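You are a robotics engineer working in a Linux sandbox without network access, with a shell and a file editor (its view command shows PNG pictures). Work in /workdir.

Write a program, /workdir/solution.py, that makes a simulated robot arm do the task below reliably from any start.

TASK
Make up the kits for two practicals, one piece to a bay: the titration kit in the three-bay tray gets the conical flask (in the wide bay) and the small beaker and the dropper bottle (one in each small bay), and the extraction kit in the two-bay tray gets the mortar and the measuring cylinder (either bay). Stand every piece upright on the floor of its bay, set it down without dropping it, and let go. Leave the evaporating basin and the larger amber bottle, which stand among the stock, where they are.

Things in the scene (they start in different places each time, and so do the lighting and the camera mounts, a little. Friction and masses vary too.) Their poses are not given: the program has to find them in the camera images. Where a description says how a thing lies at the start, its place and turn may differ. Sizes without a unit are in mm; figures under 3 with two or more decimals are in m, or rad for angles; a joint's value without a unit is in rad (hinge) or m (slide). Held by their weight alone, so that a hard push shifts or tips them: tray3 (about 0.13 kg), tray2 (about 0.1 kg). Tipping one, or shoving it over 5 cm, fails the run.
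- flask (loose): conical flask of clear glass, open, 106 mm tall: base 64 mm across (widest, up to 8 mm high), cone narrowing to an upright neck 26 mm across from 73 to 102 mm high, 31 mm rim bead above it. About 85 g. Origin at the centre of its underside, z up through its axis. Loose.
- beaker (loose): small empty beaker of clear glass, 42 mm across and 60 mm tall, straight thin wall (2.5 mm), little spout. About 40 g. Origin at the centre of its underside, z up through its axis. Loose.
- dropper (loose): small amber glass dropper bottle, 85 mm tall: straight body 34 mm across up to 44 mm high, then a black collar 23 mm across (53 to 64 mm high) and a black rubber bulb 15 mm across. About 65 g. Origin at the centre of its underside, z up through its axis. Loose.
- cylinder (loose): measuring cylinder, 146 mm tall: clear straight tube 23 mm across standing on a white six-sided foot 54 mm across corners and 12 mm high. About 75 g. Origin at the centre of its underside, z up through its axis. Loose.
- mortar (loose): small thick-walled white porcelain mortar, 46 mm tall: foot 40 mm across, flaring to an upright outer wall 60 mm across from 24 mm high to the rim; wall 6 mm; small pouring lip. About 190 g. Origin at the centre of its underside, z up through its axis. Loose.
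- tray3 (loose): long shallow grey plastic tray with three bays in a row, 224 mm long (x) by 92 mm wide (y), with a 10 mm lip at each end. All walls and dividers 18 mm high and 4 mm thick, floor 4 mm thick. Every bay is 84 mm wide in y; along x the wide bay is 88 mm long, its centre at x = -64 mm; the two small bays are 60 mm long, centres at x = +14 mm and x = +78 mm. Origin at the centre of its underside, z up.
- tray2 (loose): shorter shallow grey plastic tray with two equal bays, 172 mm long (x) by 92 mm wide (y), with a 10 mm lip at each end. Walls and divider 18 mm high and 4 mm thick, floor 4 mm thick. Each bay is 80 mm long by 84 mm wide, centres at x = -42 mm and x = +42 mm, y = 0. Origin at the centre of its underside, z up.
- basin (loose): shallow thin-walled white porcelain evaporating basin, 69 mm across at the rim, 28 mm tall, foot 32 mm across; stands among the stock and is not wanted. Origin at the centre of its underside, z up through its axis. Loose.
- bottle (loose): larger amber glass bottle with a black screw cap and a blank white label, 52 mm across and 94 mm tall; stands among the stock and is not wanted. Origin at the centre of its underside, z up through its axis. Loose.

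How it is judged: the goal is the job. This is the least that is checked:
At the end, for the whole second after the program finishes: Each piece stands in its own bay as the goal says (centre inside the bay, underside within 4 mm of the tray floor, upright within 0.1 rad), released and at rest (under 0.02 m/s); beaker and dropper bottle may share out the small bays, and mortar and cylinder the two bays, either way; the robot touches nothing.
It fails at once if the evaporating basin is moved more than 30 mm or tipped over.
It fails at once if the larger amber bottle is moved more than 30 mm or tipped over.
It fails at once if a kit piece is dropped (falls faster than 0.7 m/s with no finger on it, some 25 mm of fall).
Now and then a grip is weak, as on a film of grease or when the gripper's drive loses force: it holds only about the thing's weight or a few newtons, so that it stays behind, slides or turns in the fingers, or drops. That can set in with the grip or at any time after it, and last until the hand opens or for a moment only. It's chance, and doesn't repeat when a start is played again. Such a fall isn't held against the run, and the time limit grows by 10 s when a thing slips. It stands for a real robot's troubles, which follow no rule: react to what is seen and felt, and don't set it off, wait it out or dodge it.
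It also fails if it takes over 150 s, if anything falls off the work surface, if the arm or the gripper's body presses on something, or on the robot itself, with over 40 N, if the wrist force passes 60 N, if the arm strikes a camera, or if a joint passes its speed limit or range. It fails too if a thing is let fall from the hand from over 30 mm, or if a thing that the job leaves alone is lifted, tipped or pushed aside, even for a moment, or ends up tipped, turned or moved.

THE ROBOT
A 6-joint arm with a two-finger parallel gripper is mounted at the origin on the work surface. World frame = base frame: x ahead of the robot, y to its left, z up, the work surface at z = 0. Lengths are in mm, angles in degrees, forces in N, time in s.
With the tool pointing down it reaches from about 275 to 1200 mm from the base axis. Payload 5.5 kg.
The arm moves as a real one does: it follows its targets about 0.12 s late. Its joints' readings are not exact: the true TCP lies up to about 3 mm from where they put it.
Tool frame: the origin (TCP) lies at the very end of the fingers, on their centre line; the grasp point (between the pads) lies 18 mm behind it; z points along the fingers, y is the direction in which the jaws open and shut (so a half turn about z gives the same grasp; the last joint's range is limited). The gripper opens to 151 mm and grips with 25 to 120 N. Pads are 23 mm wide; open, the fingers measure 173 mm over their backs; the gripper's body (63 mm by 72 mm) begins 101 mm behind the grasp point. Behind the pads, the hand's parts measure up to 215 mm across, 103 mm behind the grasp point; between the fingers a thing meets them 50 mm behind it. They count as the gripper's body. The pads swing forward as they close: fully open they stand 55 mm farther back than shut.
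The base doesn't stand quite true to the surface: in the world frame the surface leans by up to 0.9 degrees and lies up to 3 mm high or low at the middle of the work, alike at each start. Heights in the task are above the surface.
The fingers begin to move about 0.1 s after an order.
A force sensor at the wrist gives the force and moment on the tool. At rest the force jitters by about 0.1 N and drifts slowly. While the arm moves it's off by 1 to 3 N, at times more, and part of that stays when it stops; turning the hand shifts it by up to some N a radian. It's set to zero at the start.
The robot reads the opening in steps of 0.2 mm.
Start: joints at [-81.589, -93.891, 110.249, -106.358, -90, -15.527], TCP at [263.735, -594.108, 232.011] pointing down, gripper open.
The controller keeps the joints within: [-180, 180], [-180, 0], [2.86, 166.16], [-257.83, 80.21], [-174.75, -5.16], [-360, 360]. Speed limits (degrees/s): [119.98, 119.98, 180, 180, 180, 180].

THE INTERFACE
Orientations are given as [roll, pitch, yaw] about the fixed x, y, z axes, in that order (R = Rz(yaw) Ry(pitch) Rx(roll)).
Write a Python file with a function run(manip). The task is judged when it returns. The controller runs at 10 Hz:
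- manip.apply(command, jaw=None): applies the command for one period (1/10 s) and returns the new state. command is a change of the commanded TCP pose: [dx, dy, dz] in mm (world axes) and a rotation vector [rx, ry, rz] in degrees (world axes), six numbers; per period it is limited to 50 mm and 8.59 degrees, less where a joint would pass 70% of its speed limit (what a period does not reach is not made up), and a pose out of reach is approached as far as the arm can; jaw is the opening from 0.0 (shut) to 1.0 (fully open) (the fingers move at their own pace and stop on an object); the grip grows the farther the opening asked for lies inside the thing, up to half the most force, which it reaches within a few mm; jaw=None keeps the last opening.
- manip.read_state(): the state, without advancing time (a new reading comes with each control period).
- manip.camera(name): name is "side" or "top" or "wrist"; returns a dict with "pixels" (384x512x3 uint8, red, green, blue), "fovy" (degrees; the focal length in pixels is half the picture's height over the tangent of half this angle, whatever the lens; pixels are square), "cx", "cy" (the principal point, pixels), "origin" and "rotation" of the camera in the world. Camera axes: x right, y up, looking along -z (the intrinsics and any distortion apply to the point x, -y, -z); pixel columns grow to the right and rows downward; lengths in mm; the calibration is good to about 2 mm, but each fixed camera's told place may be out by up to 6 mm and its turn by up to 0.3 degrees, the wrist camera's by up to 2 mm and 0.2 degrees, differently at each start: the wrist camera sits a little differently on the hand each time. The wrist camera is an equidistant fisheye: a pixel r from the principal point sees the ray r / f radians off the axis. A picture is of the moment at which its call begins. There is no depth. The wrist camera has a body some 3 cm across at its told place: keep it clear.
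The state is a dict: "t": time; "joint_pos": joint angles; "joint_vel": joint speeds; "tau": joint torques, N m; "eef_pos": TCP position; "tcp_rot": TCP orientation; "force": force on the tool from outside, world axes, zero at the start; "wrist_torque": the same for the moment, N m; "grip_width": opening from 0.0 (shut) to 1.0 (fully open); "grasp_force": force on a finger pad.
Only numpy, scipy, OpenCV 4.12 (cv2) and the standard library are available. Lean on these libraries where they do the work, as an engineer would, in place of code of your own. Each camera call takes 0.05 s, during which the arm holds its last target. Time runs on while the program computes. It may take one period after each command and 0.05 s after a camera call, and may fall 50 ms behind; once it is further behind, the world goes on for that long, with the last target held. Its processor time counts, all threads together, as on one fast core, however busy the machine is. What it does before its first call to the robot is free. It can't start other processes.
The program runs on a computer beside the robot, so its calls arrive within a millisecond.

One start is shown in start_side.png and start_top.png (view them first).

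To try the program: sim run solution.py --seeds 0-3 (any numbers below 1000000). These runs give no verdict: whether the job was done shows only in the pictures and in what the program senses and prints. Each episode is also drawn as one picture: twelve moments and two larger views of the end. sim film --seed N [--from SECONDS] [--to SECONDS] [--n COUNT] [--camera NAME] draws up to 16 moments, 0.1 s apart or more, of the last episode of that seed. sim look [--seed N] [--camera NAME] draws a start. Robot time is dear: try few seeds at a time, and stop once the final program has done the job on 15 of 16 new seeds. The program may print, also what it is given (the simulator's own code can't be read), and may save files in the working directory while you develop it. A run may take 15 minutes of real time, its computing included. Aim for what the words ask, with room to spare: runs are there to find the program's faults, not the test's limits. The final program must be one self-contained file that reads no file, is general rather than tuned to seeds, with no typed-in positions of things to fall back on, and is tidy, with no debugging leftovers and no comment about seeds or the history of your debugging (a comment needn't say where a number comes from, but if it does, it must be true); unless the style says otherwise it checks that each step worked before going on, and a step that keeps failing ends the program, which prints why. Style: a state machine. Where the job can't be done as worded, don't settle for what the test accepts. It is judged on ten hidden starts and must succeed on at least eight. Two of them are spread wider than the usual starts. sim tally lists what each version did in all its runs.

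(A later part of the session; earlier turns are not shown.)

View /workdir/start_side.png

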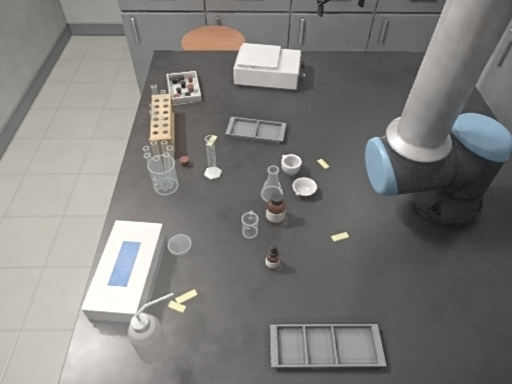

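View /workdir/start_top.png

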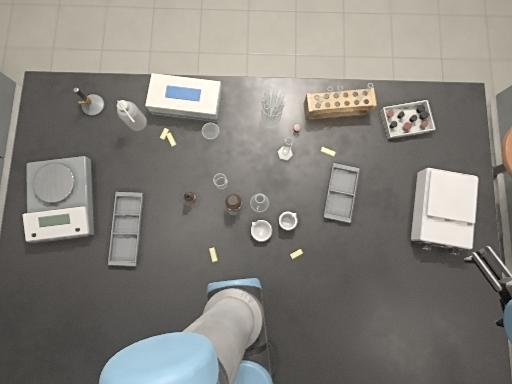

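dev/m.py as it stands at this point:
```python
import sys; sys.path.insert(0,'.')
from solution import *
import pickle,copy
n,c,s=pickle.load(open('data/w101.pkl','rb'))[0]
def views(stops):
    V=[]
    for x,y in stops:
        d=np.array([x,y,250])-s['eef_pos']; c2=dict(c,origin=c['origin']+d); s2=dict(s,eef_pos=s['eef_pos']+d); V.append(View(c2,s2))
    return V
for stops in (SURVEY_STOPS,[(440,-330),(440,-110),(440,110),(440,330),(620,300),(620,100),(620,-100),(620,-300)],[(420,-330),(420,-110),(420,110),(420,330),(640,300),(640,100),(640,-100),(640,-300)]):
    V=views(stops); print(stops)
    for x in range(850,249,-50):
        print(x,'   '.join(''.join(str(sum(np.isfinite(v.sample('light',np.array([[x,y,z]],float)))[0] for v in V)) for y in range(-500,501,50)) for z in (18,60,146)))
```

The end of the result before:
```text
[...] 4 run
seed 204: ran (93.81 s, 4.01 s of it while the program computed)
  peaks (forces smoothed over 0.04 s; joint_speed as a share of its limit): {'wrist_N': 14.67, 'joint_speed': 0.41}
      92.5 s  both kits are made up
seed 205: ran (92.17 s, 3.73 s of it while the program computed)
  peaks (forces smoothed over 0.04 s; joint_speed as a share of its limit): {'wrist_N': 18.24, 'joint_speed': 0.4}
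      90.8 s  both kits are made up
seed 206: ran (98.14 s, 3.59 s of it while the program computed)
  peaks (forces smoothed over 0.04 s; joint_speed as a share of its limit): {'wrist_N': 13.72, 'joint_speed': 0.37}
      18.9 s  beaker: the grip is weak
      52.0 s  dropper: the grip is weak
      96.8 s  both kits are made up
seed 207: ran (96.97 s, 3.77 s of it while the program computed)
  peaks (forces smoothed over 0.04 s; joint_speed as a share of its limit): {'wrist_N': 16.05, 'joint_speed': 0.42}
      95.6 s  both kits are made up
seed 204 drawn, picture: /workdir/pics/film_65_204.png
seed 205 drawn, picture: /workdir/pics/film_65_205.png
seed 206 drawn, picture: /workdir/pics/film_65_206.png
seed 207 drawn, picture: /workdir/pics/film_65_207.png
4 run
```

```bash
cd /workdir; for b in 208-211 212-215; do sim run solution.py --seeds $b 2>&1 | grep -v -E "goes to|printed|stands in its|drawn"; done
cat > dev/m.py <<'E'
import cv2,glob,numpy as np
T=[]
for s in range(200,216):
    im=cv2.imread(glob.glob('pics/film_*_%d.png'%s)[0])
    a=im[45:225,40:240];b=im[495:675,940:1140]
    t=np.hstack([cv2.resize(a,(333,300),interpolation=cv2.INTER_CUBIC),cv2.resize(b,(333,300),interpolation=cv2.INTER_CUBIC),im[675:975,0:600],im[745:1045,660:1140]]); cv2.putText(t,str(s),(5,20),0,.7,(0,255,255),2); T.append(t)
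for k in range(3): cv2.imwrite('pics/e%d.png'%k,np.vstack(T[6*k:6*k+6]))
E
python3 dev/m.py; sim tally
```

View /workdir/pics/e0.png

View /workdir/pics/e1.png

View /workdir/pics/e2.png

```text
seed 208: ran (102.7 s, 4.55 s of it while the program computed)
  peaks (forces smoothed over 0.04 s; joint_speed as a share of its limit): {'wrist_N': 15.34, 'joint_speed': 0.43}
      20.3 s  dropper: the grip weakened
      26.6 s  dropper stands outside its bay
     101.3 s  both kits are made up
seed 209: ran (94.71 s, 3.86 s of it while the program computed)
  peaks (forces smoothed over 0.04 s; joint_speed as a share of its limit): {'wrist_N': 15.36, 'joint_speed': 0.42}
      93.4 s  both kits are made up
seed 210: ran (94.12 s, 4.22 s of it while the program computed)
  peaks (forces smoothed over 0.04 s; joint_speed as a share of its limit): {'wrist_N': 15.36, 'joint_speed': 0.45}
      92.8 s  both kits are made up
seed 211: ran (101.35 s, 4.2 s of it while the program computed)
  peaks (forces smoothed over 0.04 s; joint_speed as a share of its limit): {'wrist_N': 14.69, 'joint_speed': 0.39}
      46.5 s  flask: the grip weakened
      52.0 s  flask stands outside its bay
      89.4 s  dropper: the grip is weak
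     100.0 s  both kits are made up
4 run
seed 212: ran (94.62 s, 3.87 s of it while the program computed)
  peaks (forces smoothed over 0.04 s; joint_speed as a share of its limit): {'wrist_N': 18.77, 'joint_speed': 0.41}
      93.3 s  both kits are made up
seed 213: ran (91.14 s, 4.04 s of it while the program computed)
  peaks (forces smoothed over 0.04 s; joint_speed as a share of its limit): {'wrist_N': 17.09, 'joint_speed': 0.35}
      89.8 s  both kits are made up
seed 214: ran (94.1 s, 4.65 s of it while the program computed)
  peaks (forces smoothed over 0.04 s; joint_speed as a share of its limit): {'wrist_N': 19.68, 'joint_speed': 0.4}
      92.8 s  both kits are made up
seed 215: ran (95.12 s, 4.17 s of it while the program computed)
  peaks (forces smoothed over 0.04 s; joint_speed as a share of its limit): {'wrist_N': 14.08, 'joint_speed': 0.42}
      93.8 s  both kits are made up
4 run
version 1, dev/survey0.py: 1 runs, on seeds 0; peak wrist force 3 N, highest fall 0 mm, largest shift of a thing to be left alone 0 mm
version 2, dev/survey1.py: 16 runs, on seeds 0-15; peak wrist force 2 N, highest fall 0 mm, largest shift of a thing to be left alone 0 mm
version 3, dev/survey2h.py: 1 runs, on seeds 16; peak wrist force 2 N, highest fall 0 mm, largest shift of a thing to be left alone 0 mm
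version 4, dev/survey2.py: 12 runs, on seeds 17-27,101; peak wrist force 2 N, highest fall 0 mm, largest shift of a thing to be left alone 0 mm
version 5, dev/logged.py: 3 runs, on seeds 0-2; peak wrist force 18 N, highest fall 0 mm, largest shift of a thing to be left alone 0 mm
version 6, dev/logged.py: 4 runs, on seeds 3-6; peak wrist force 34 N, highest fall 0 mm, largest shift of a thing to be left alone 0 mm
version 7, dev/logged.py: 4 runs, on seeds 7-10; peak wrist force 20 N, highest fall 0 mm, largest shift of a thing to be left alone 0 mm
version 8, dev/logged.py: 2 runs, on seeds 11-12; peak wrist force 16 N, highest fall 0 mm, largest shift of a thing to be left alone 0 mm
version 9, dev/logged.py: 3 runs, on seeds 11-13; peak wrist force 17 N, highest fall 14 mm, largest shift of a thing to be left alone 0 mm
version 10, dev/logged.py: 3 runs, on seeds 14-16; peak wrist force 23 N, highest fall 5 mm, largest shift of a thing to be left alone 0 mm
version 11, solution.py: 8 runs, on seeds 100-107; peak wrist force 16 N, highest fall 0 mm, largest shift of a thing to be left alone 0 mm
version 12, solution.py as it stands: 16 runs, on seeds 200-215; peak wrist force 20 N, highest fall 0 mm, largest shift of a thing to be left alone 0 mm
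```

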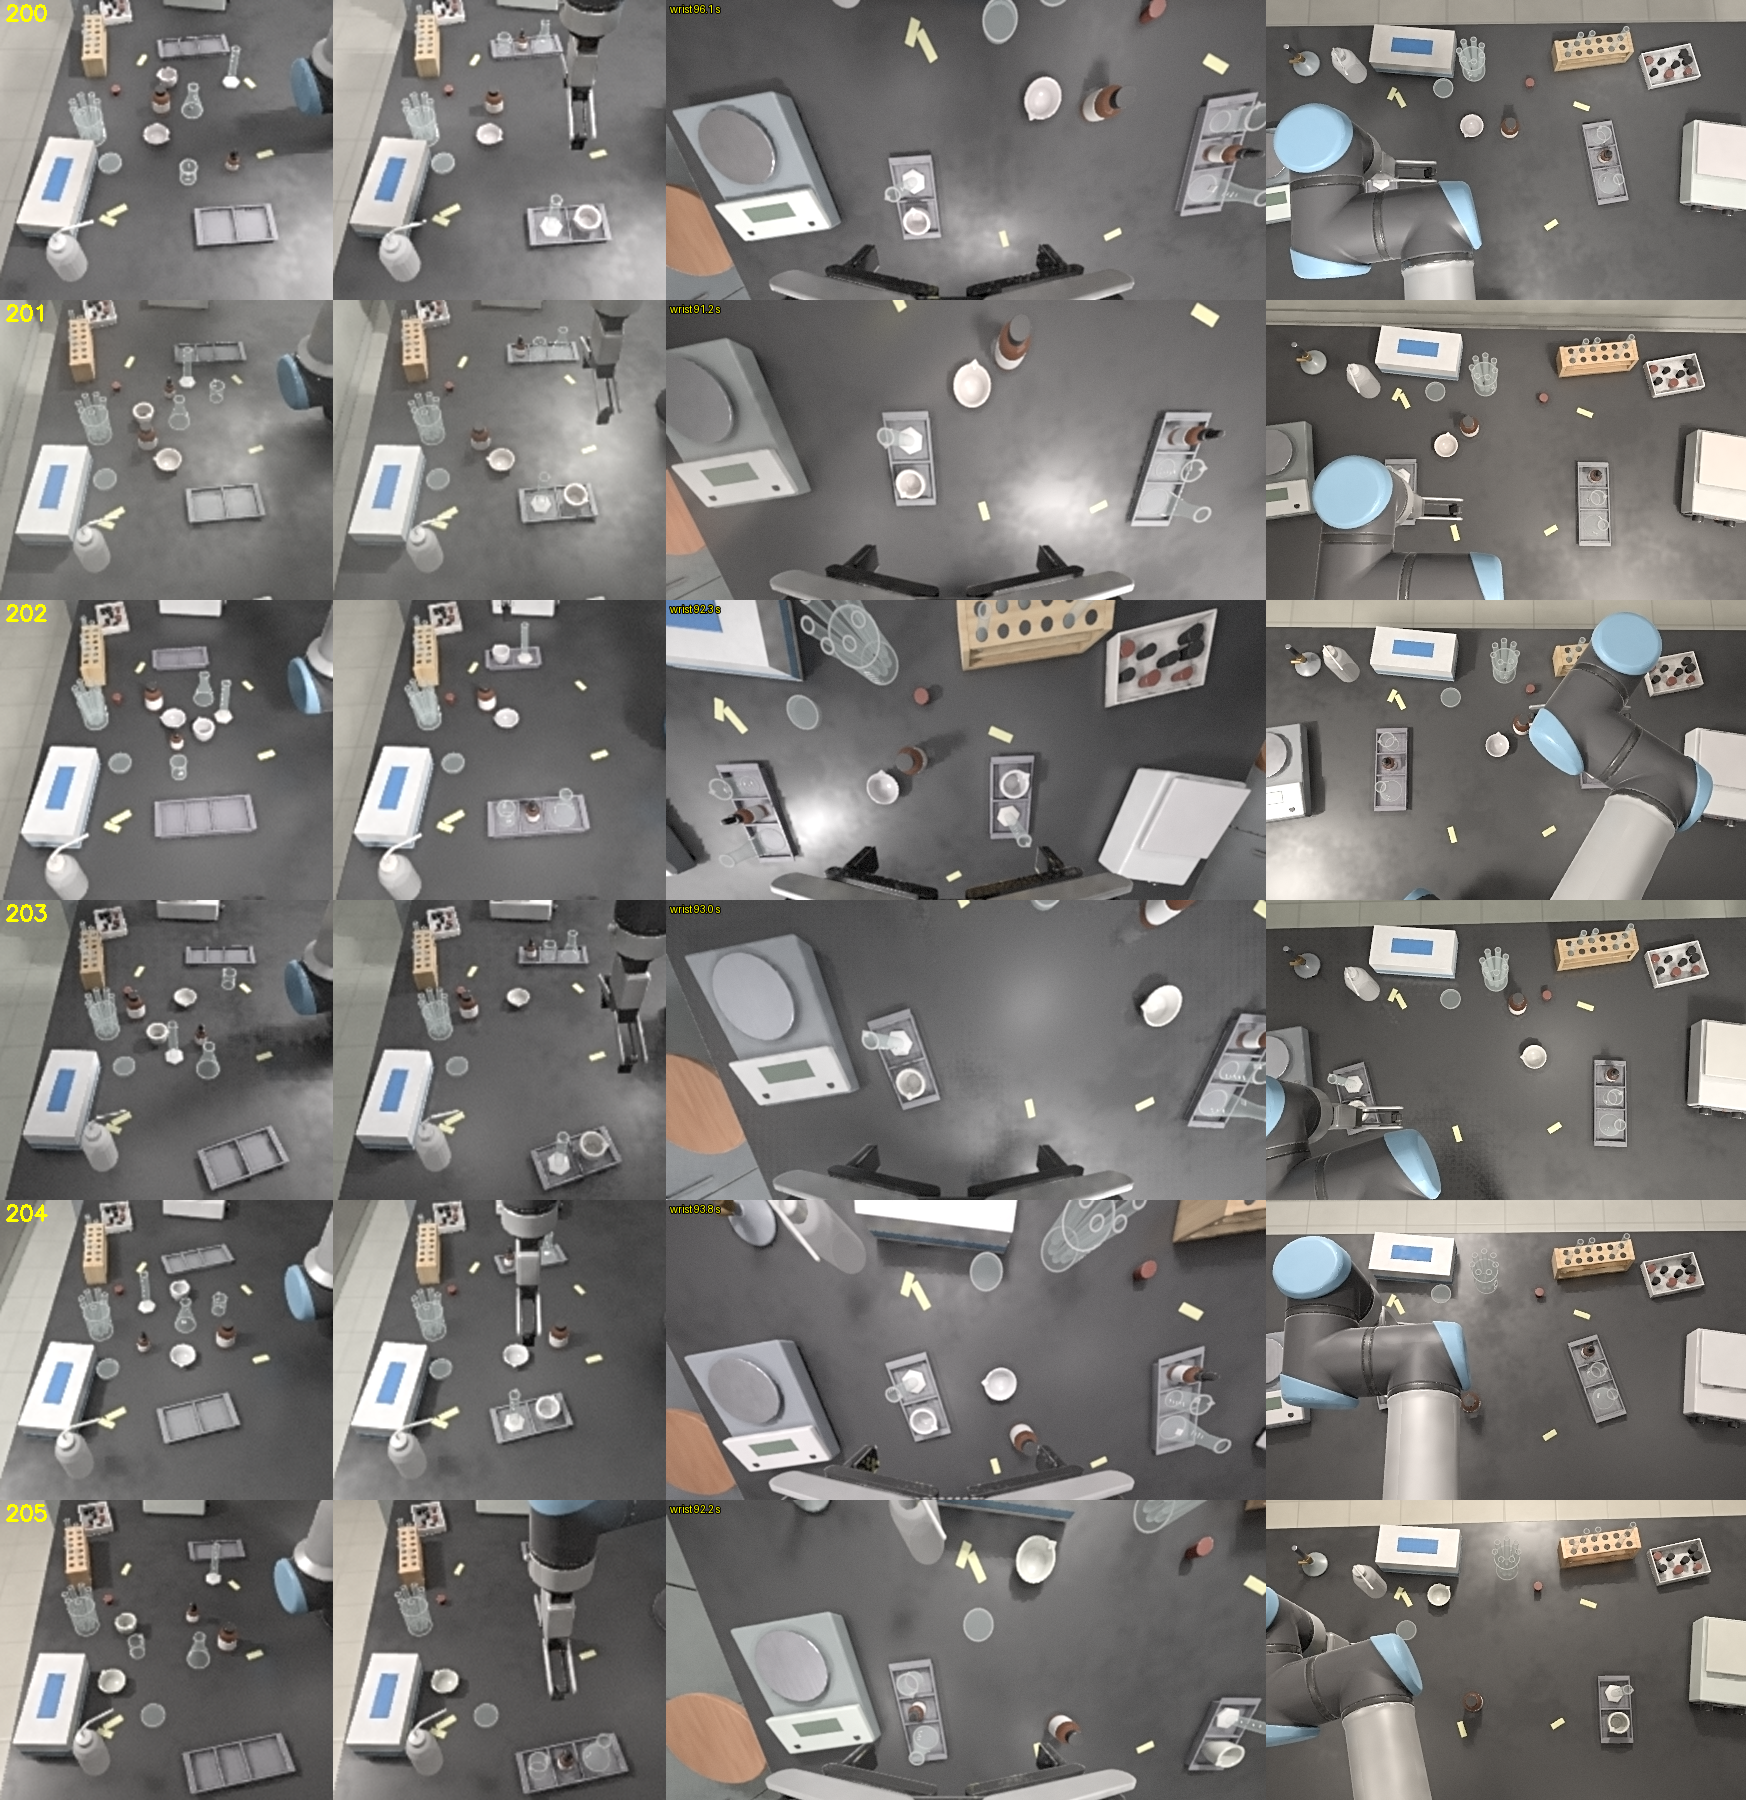

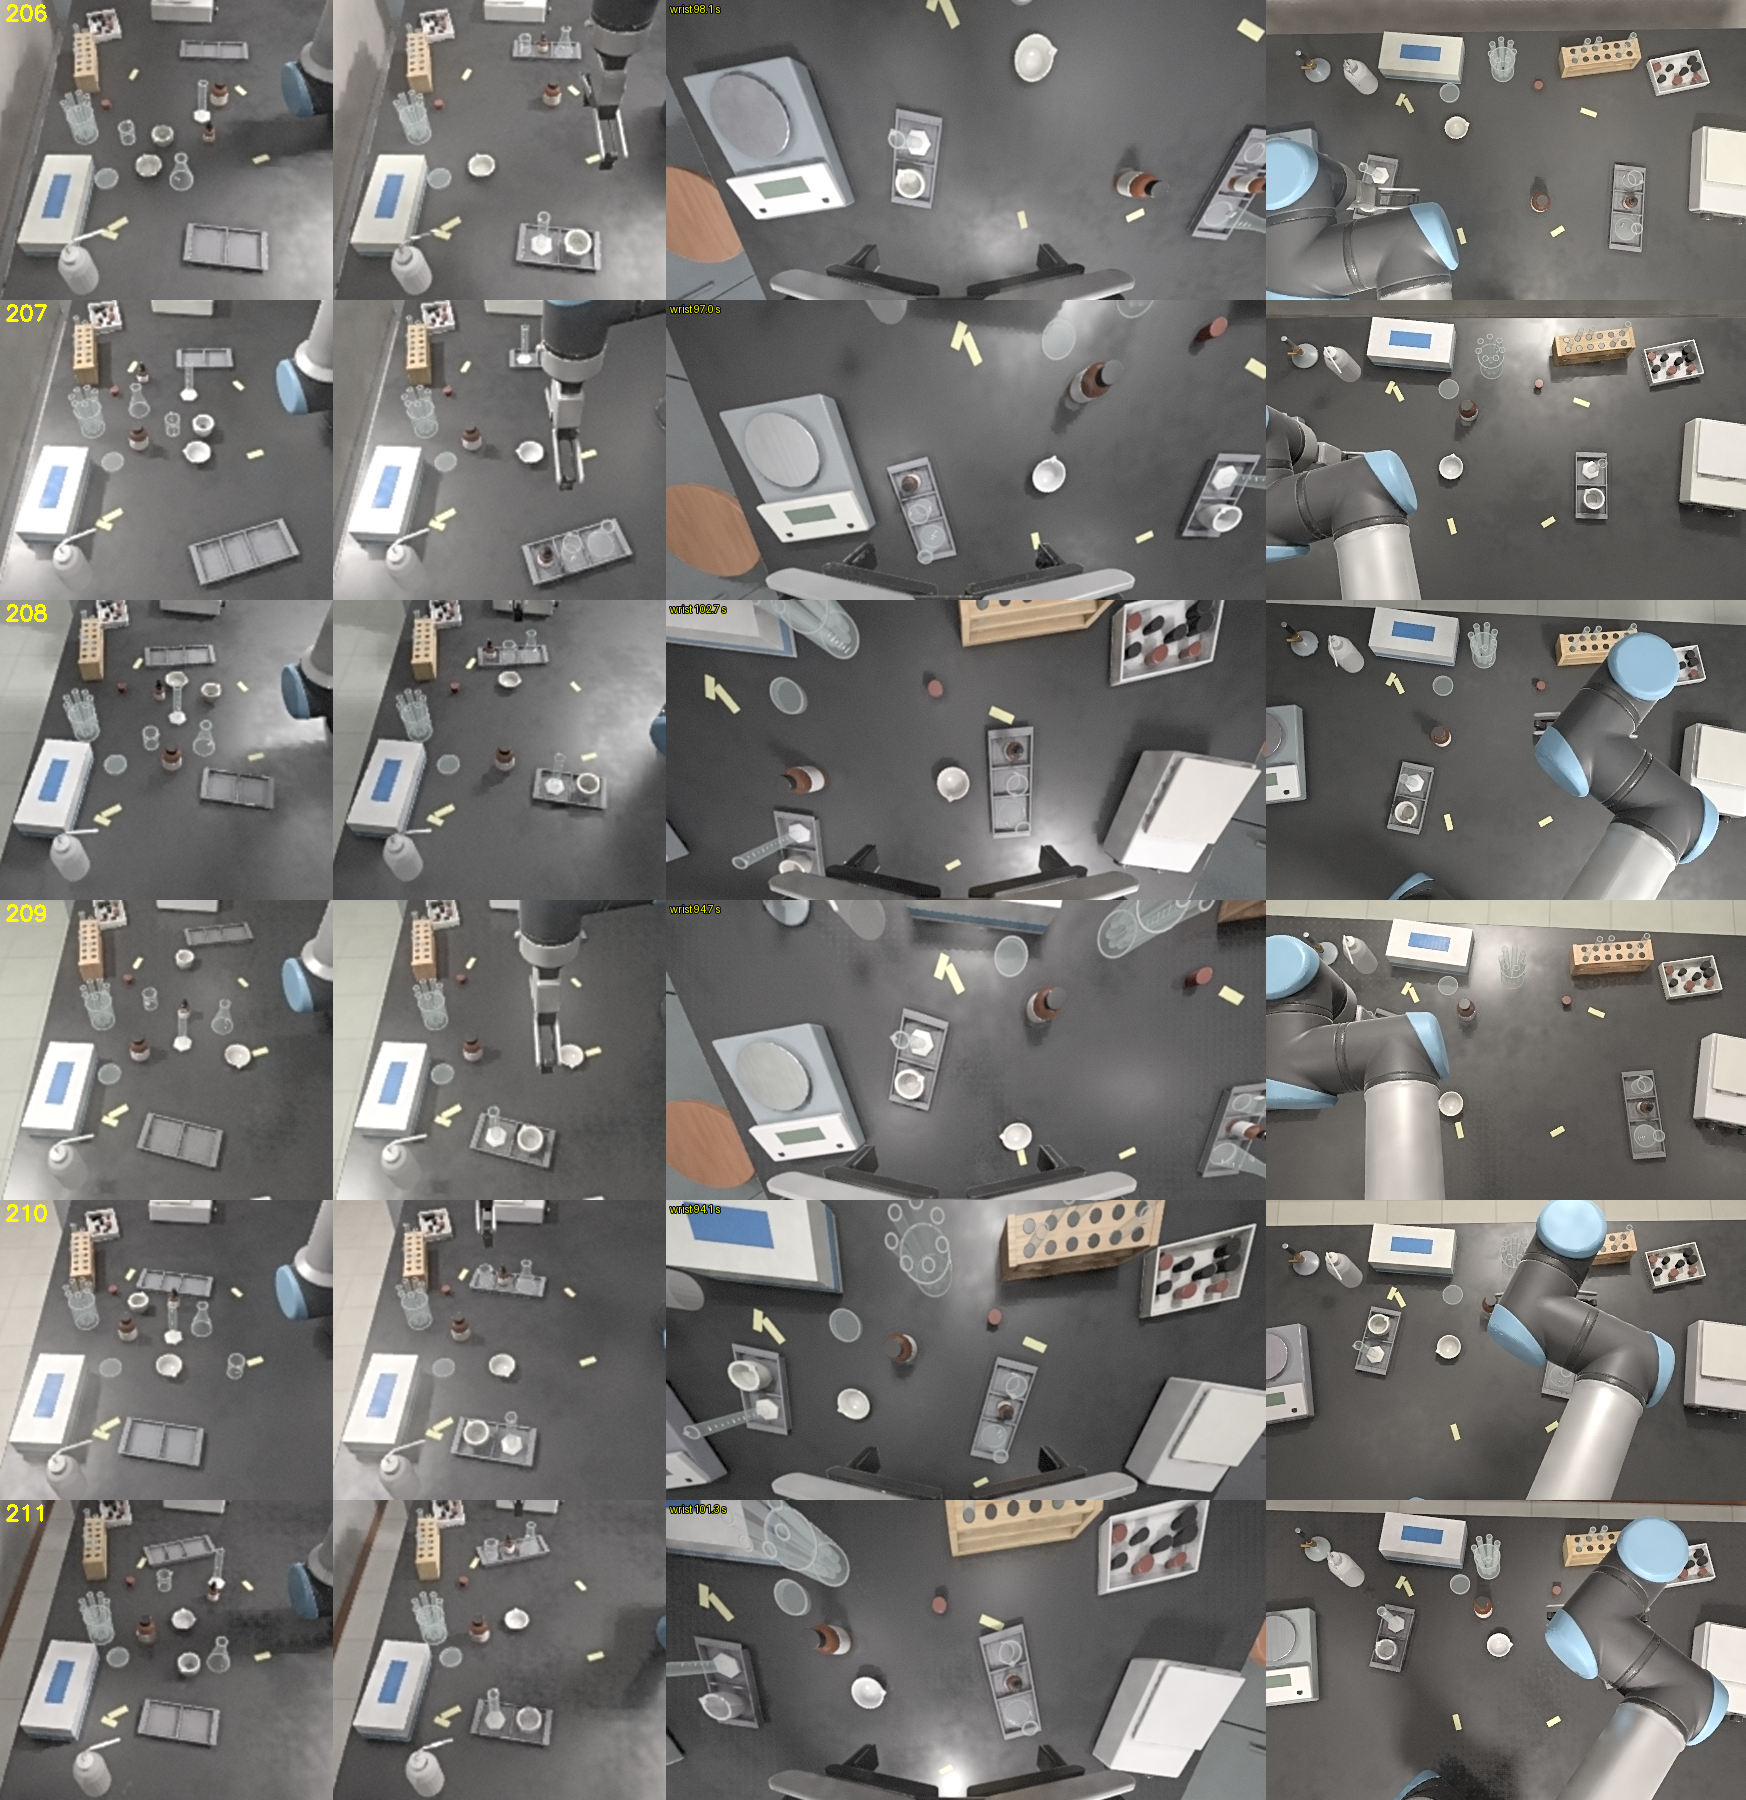

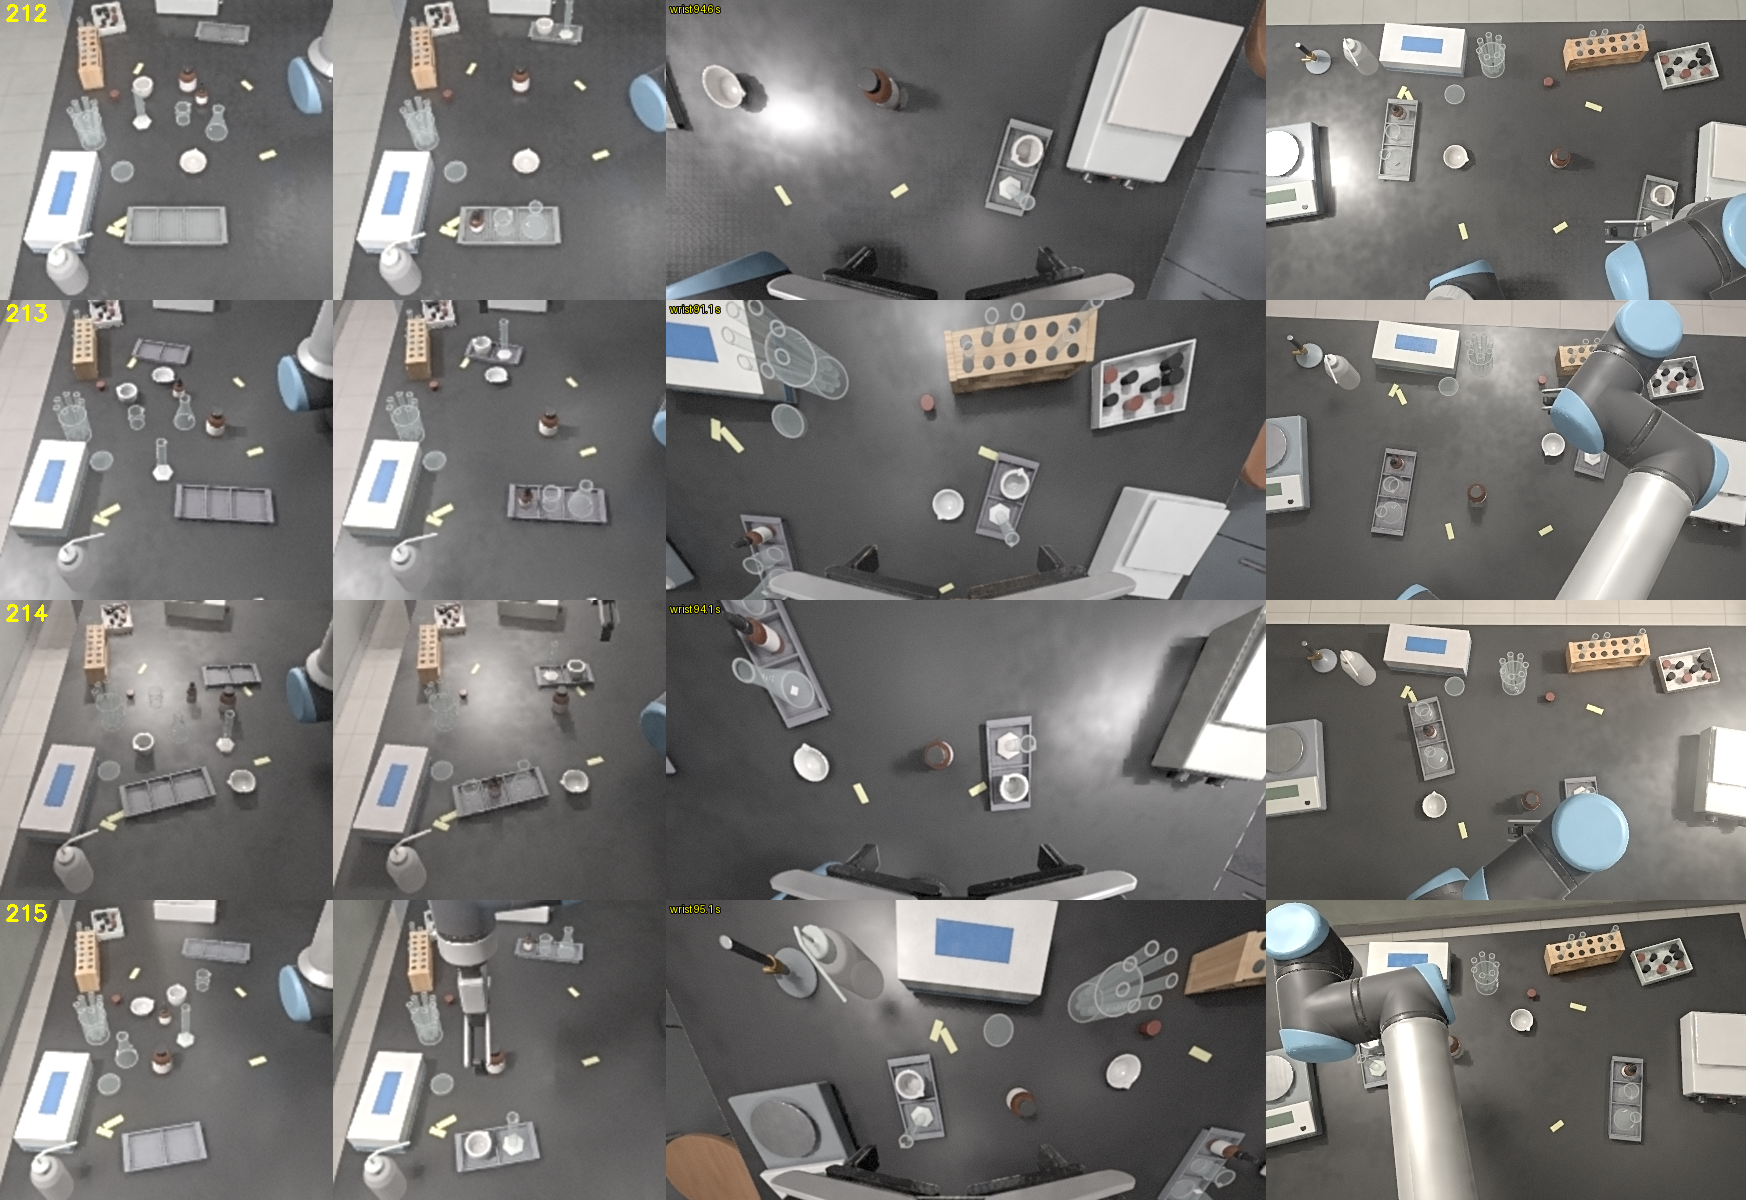

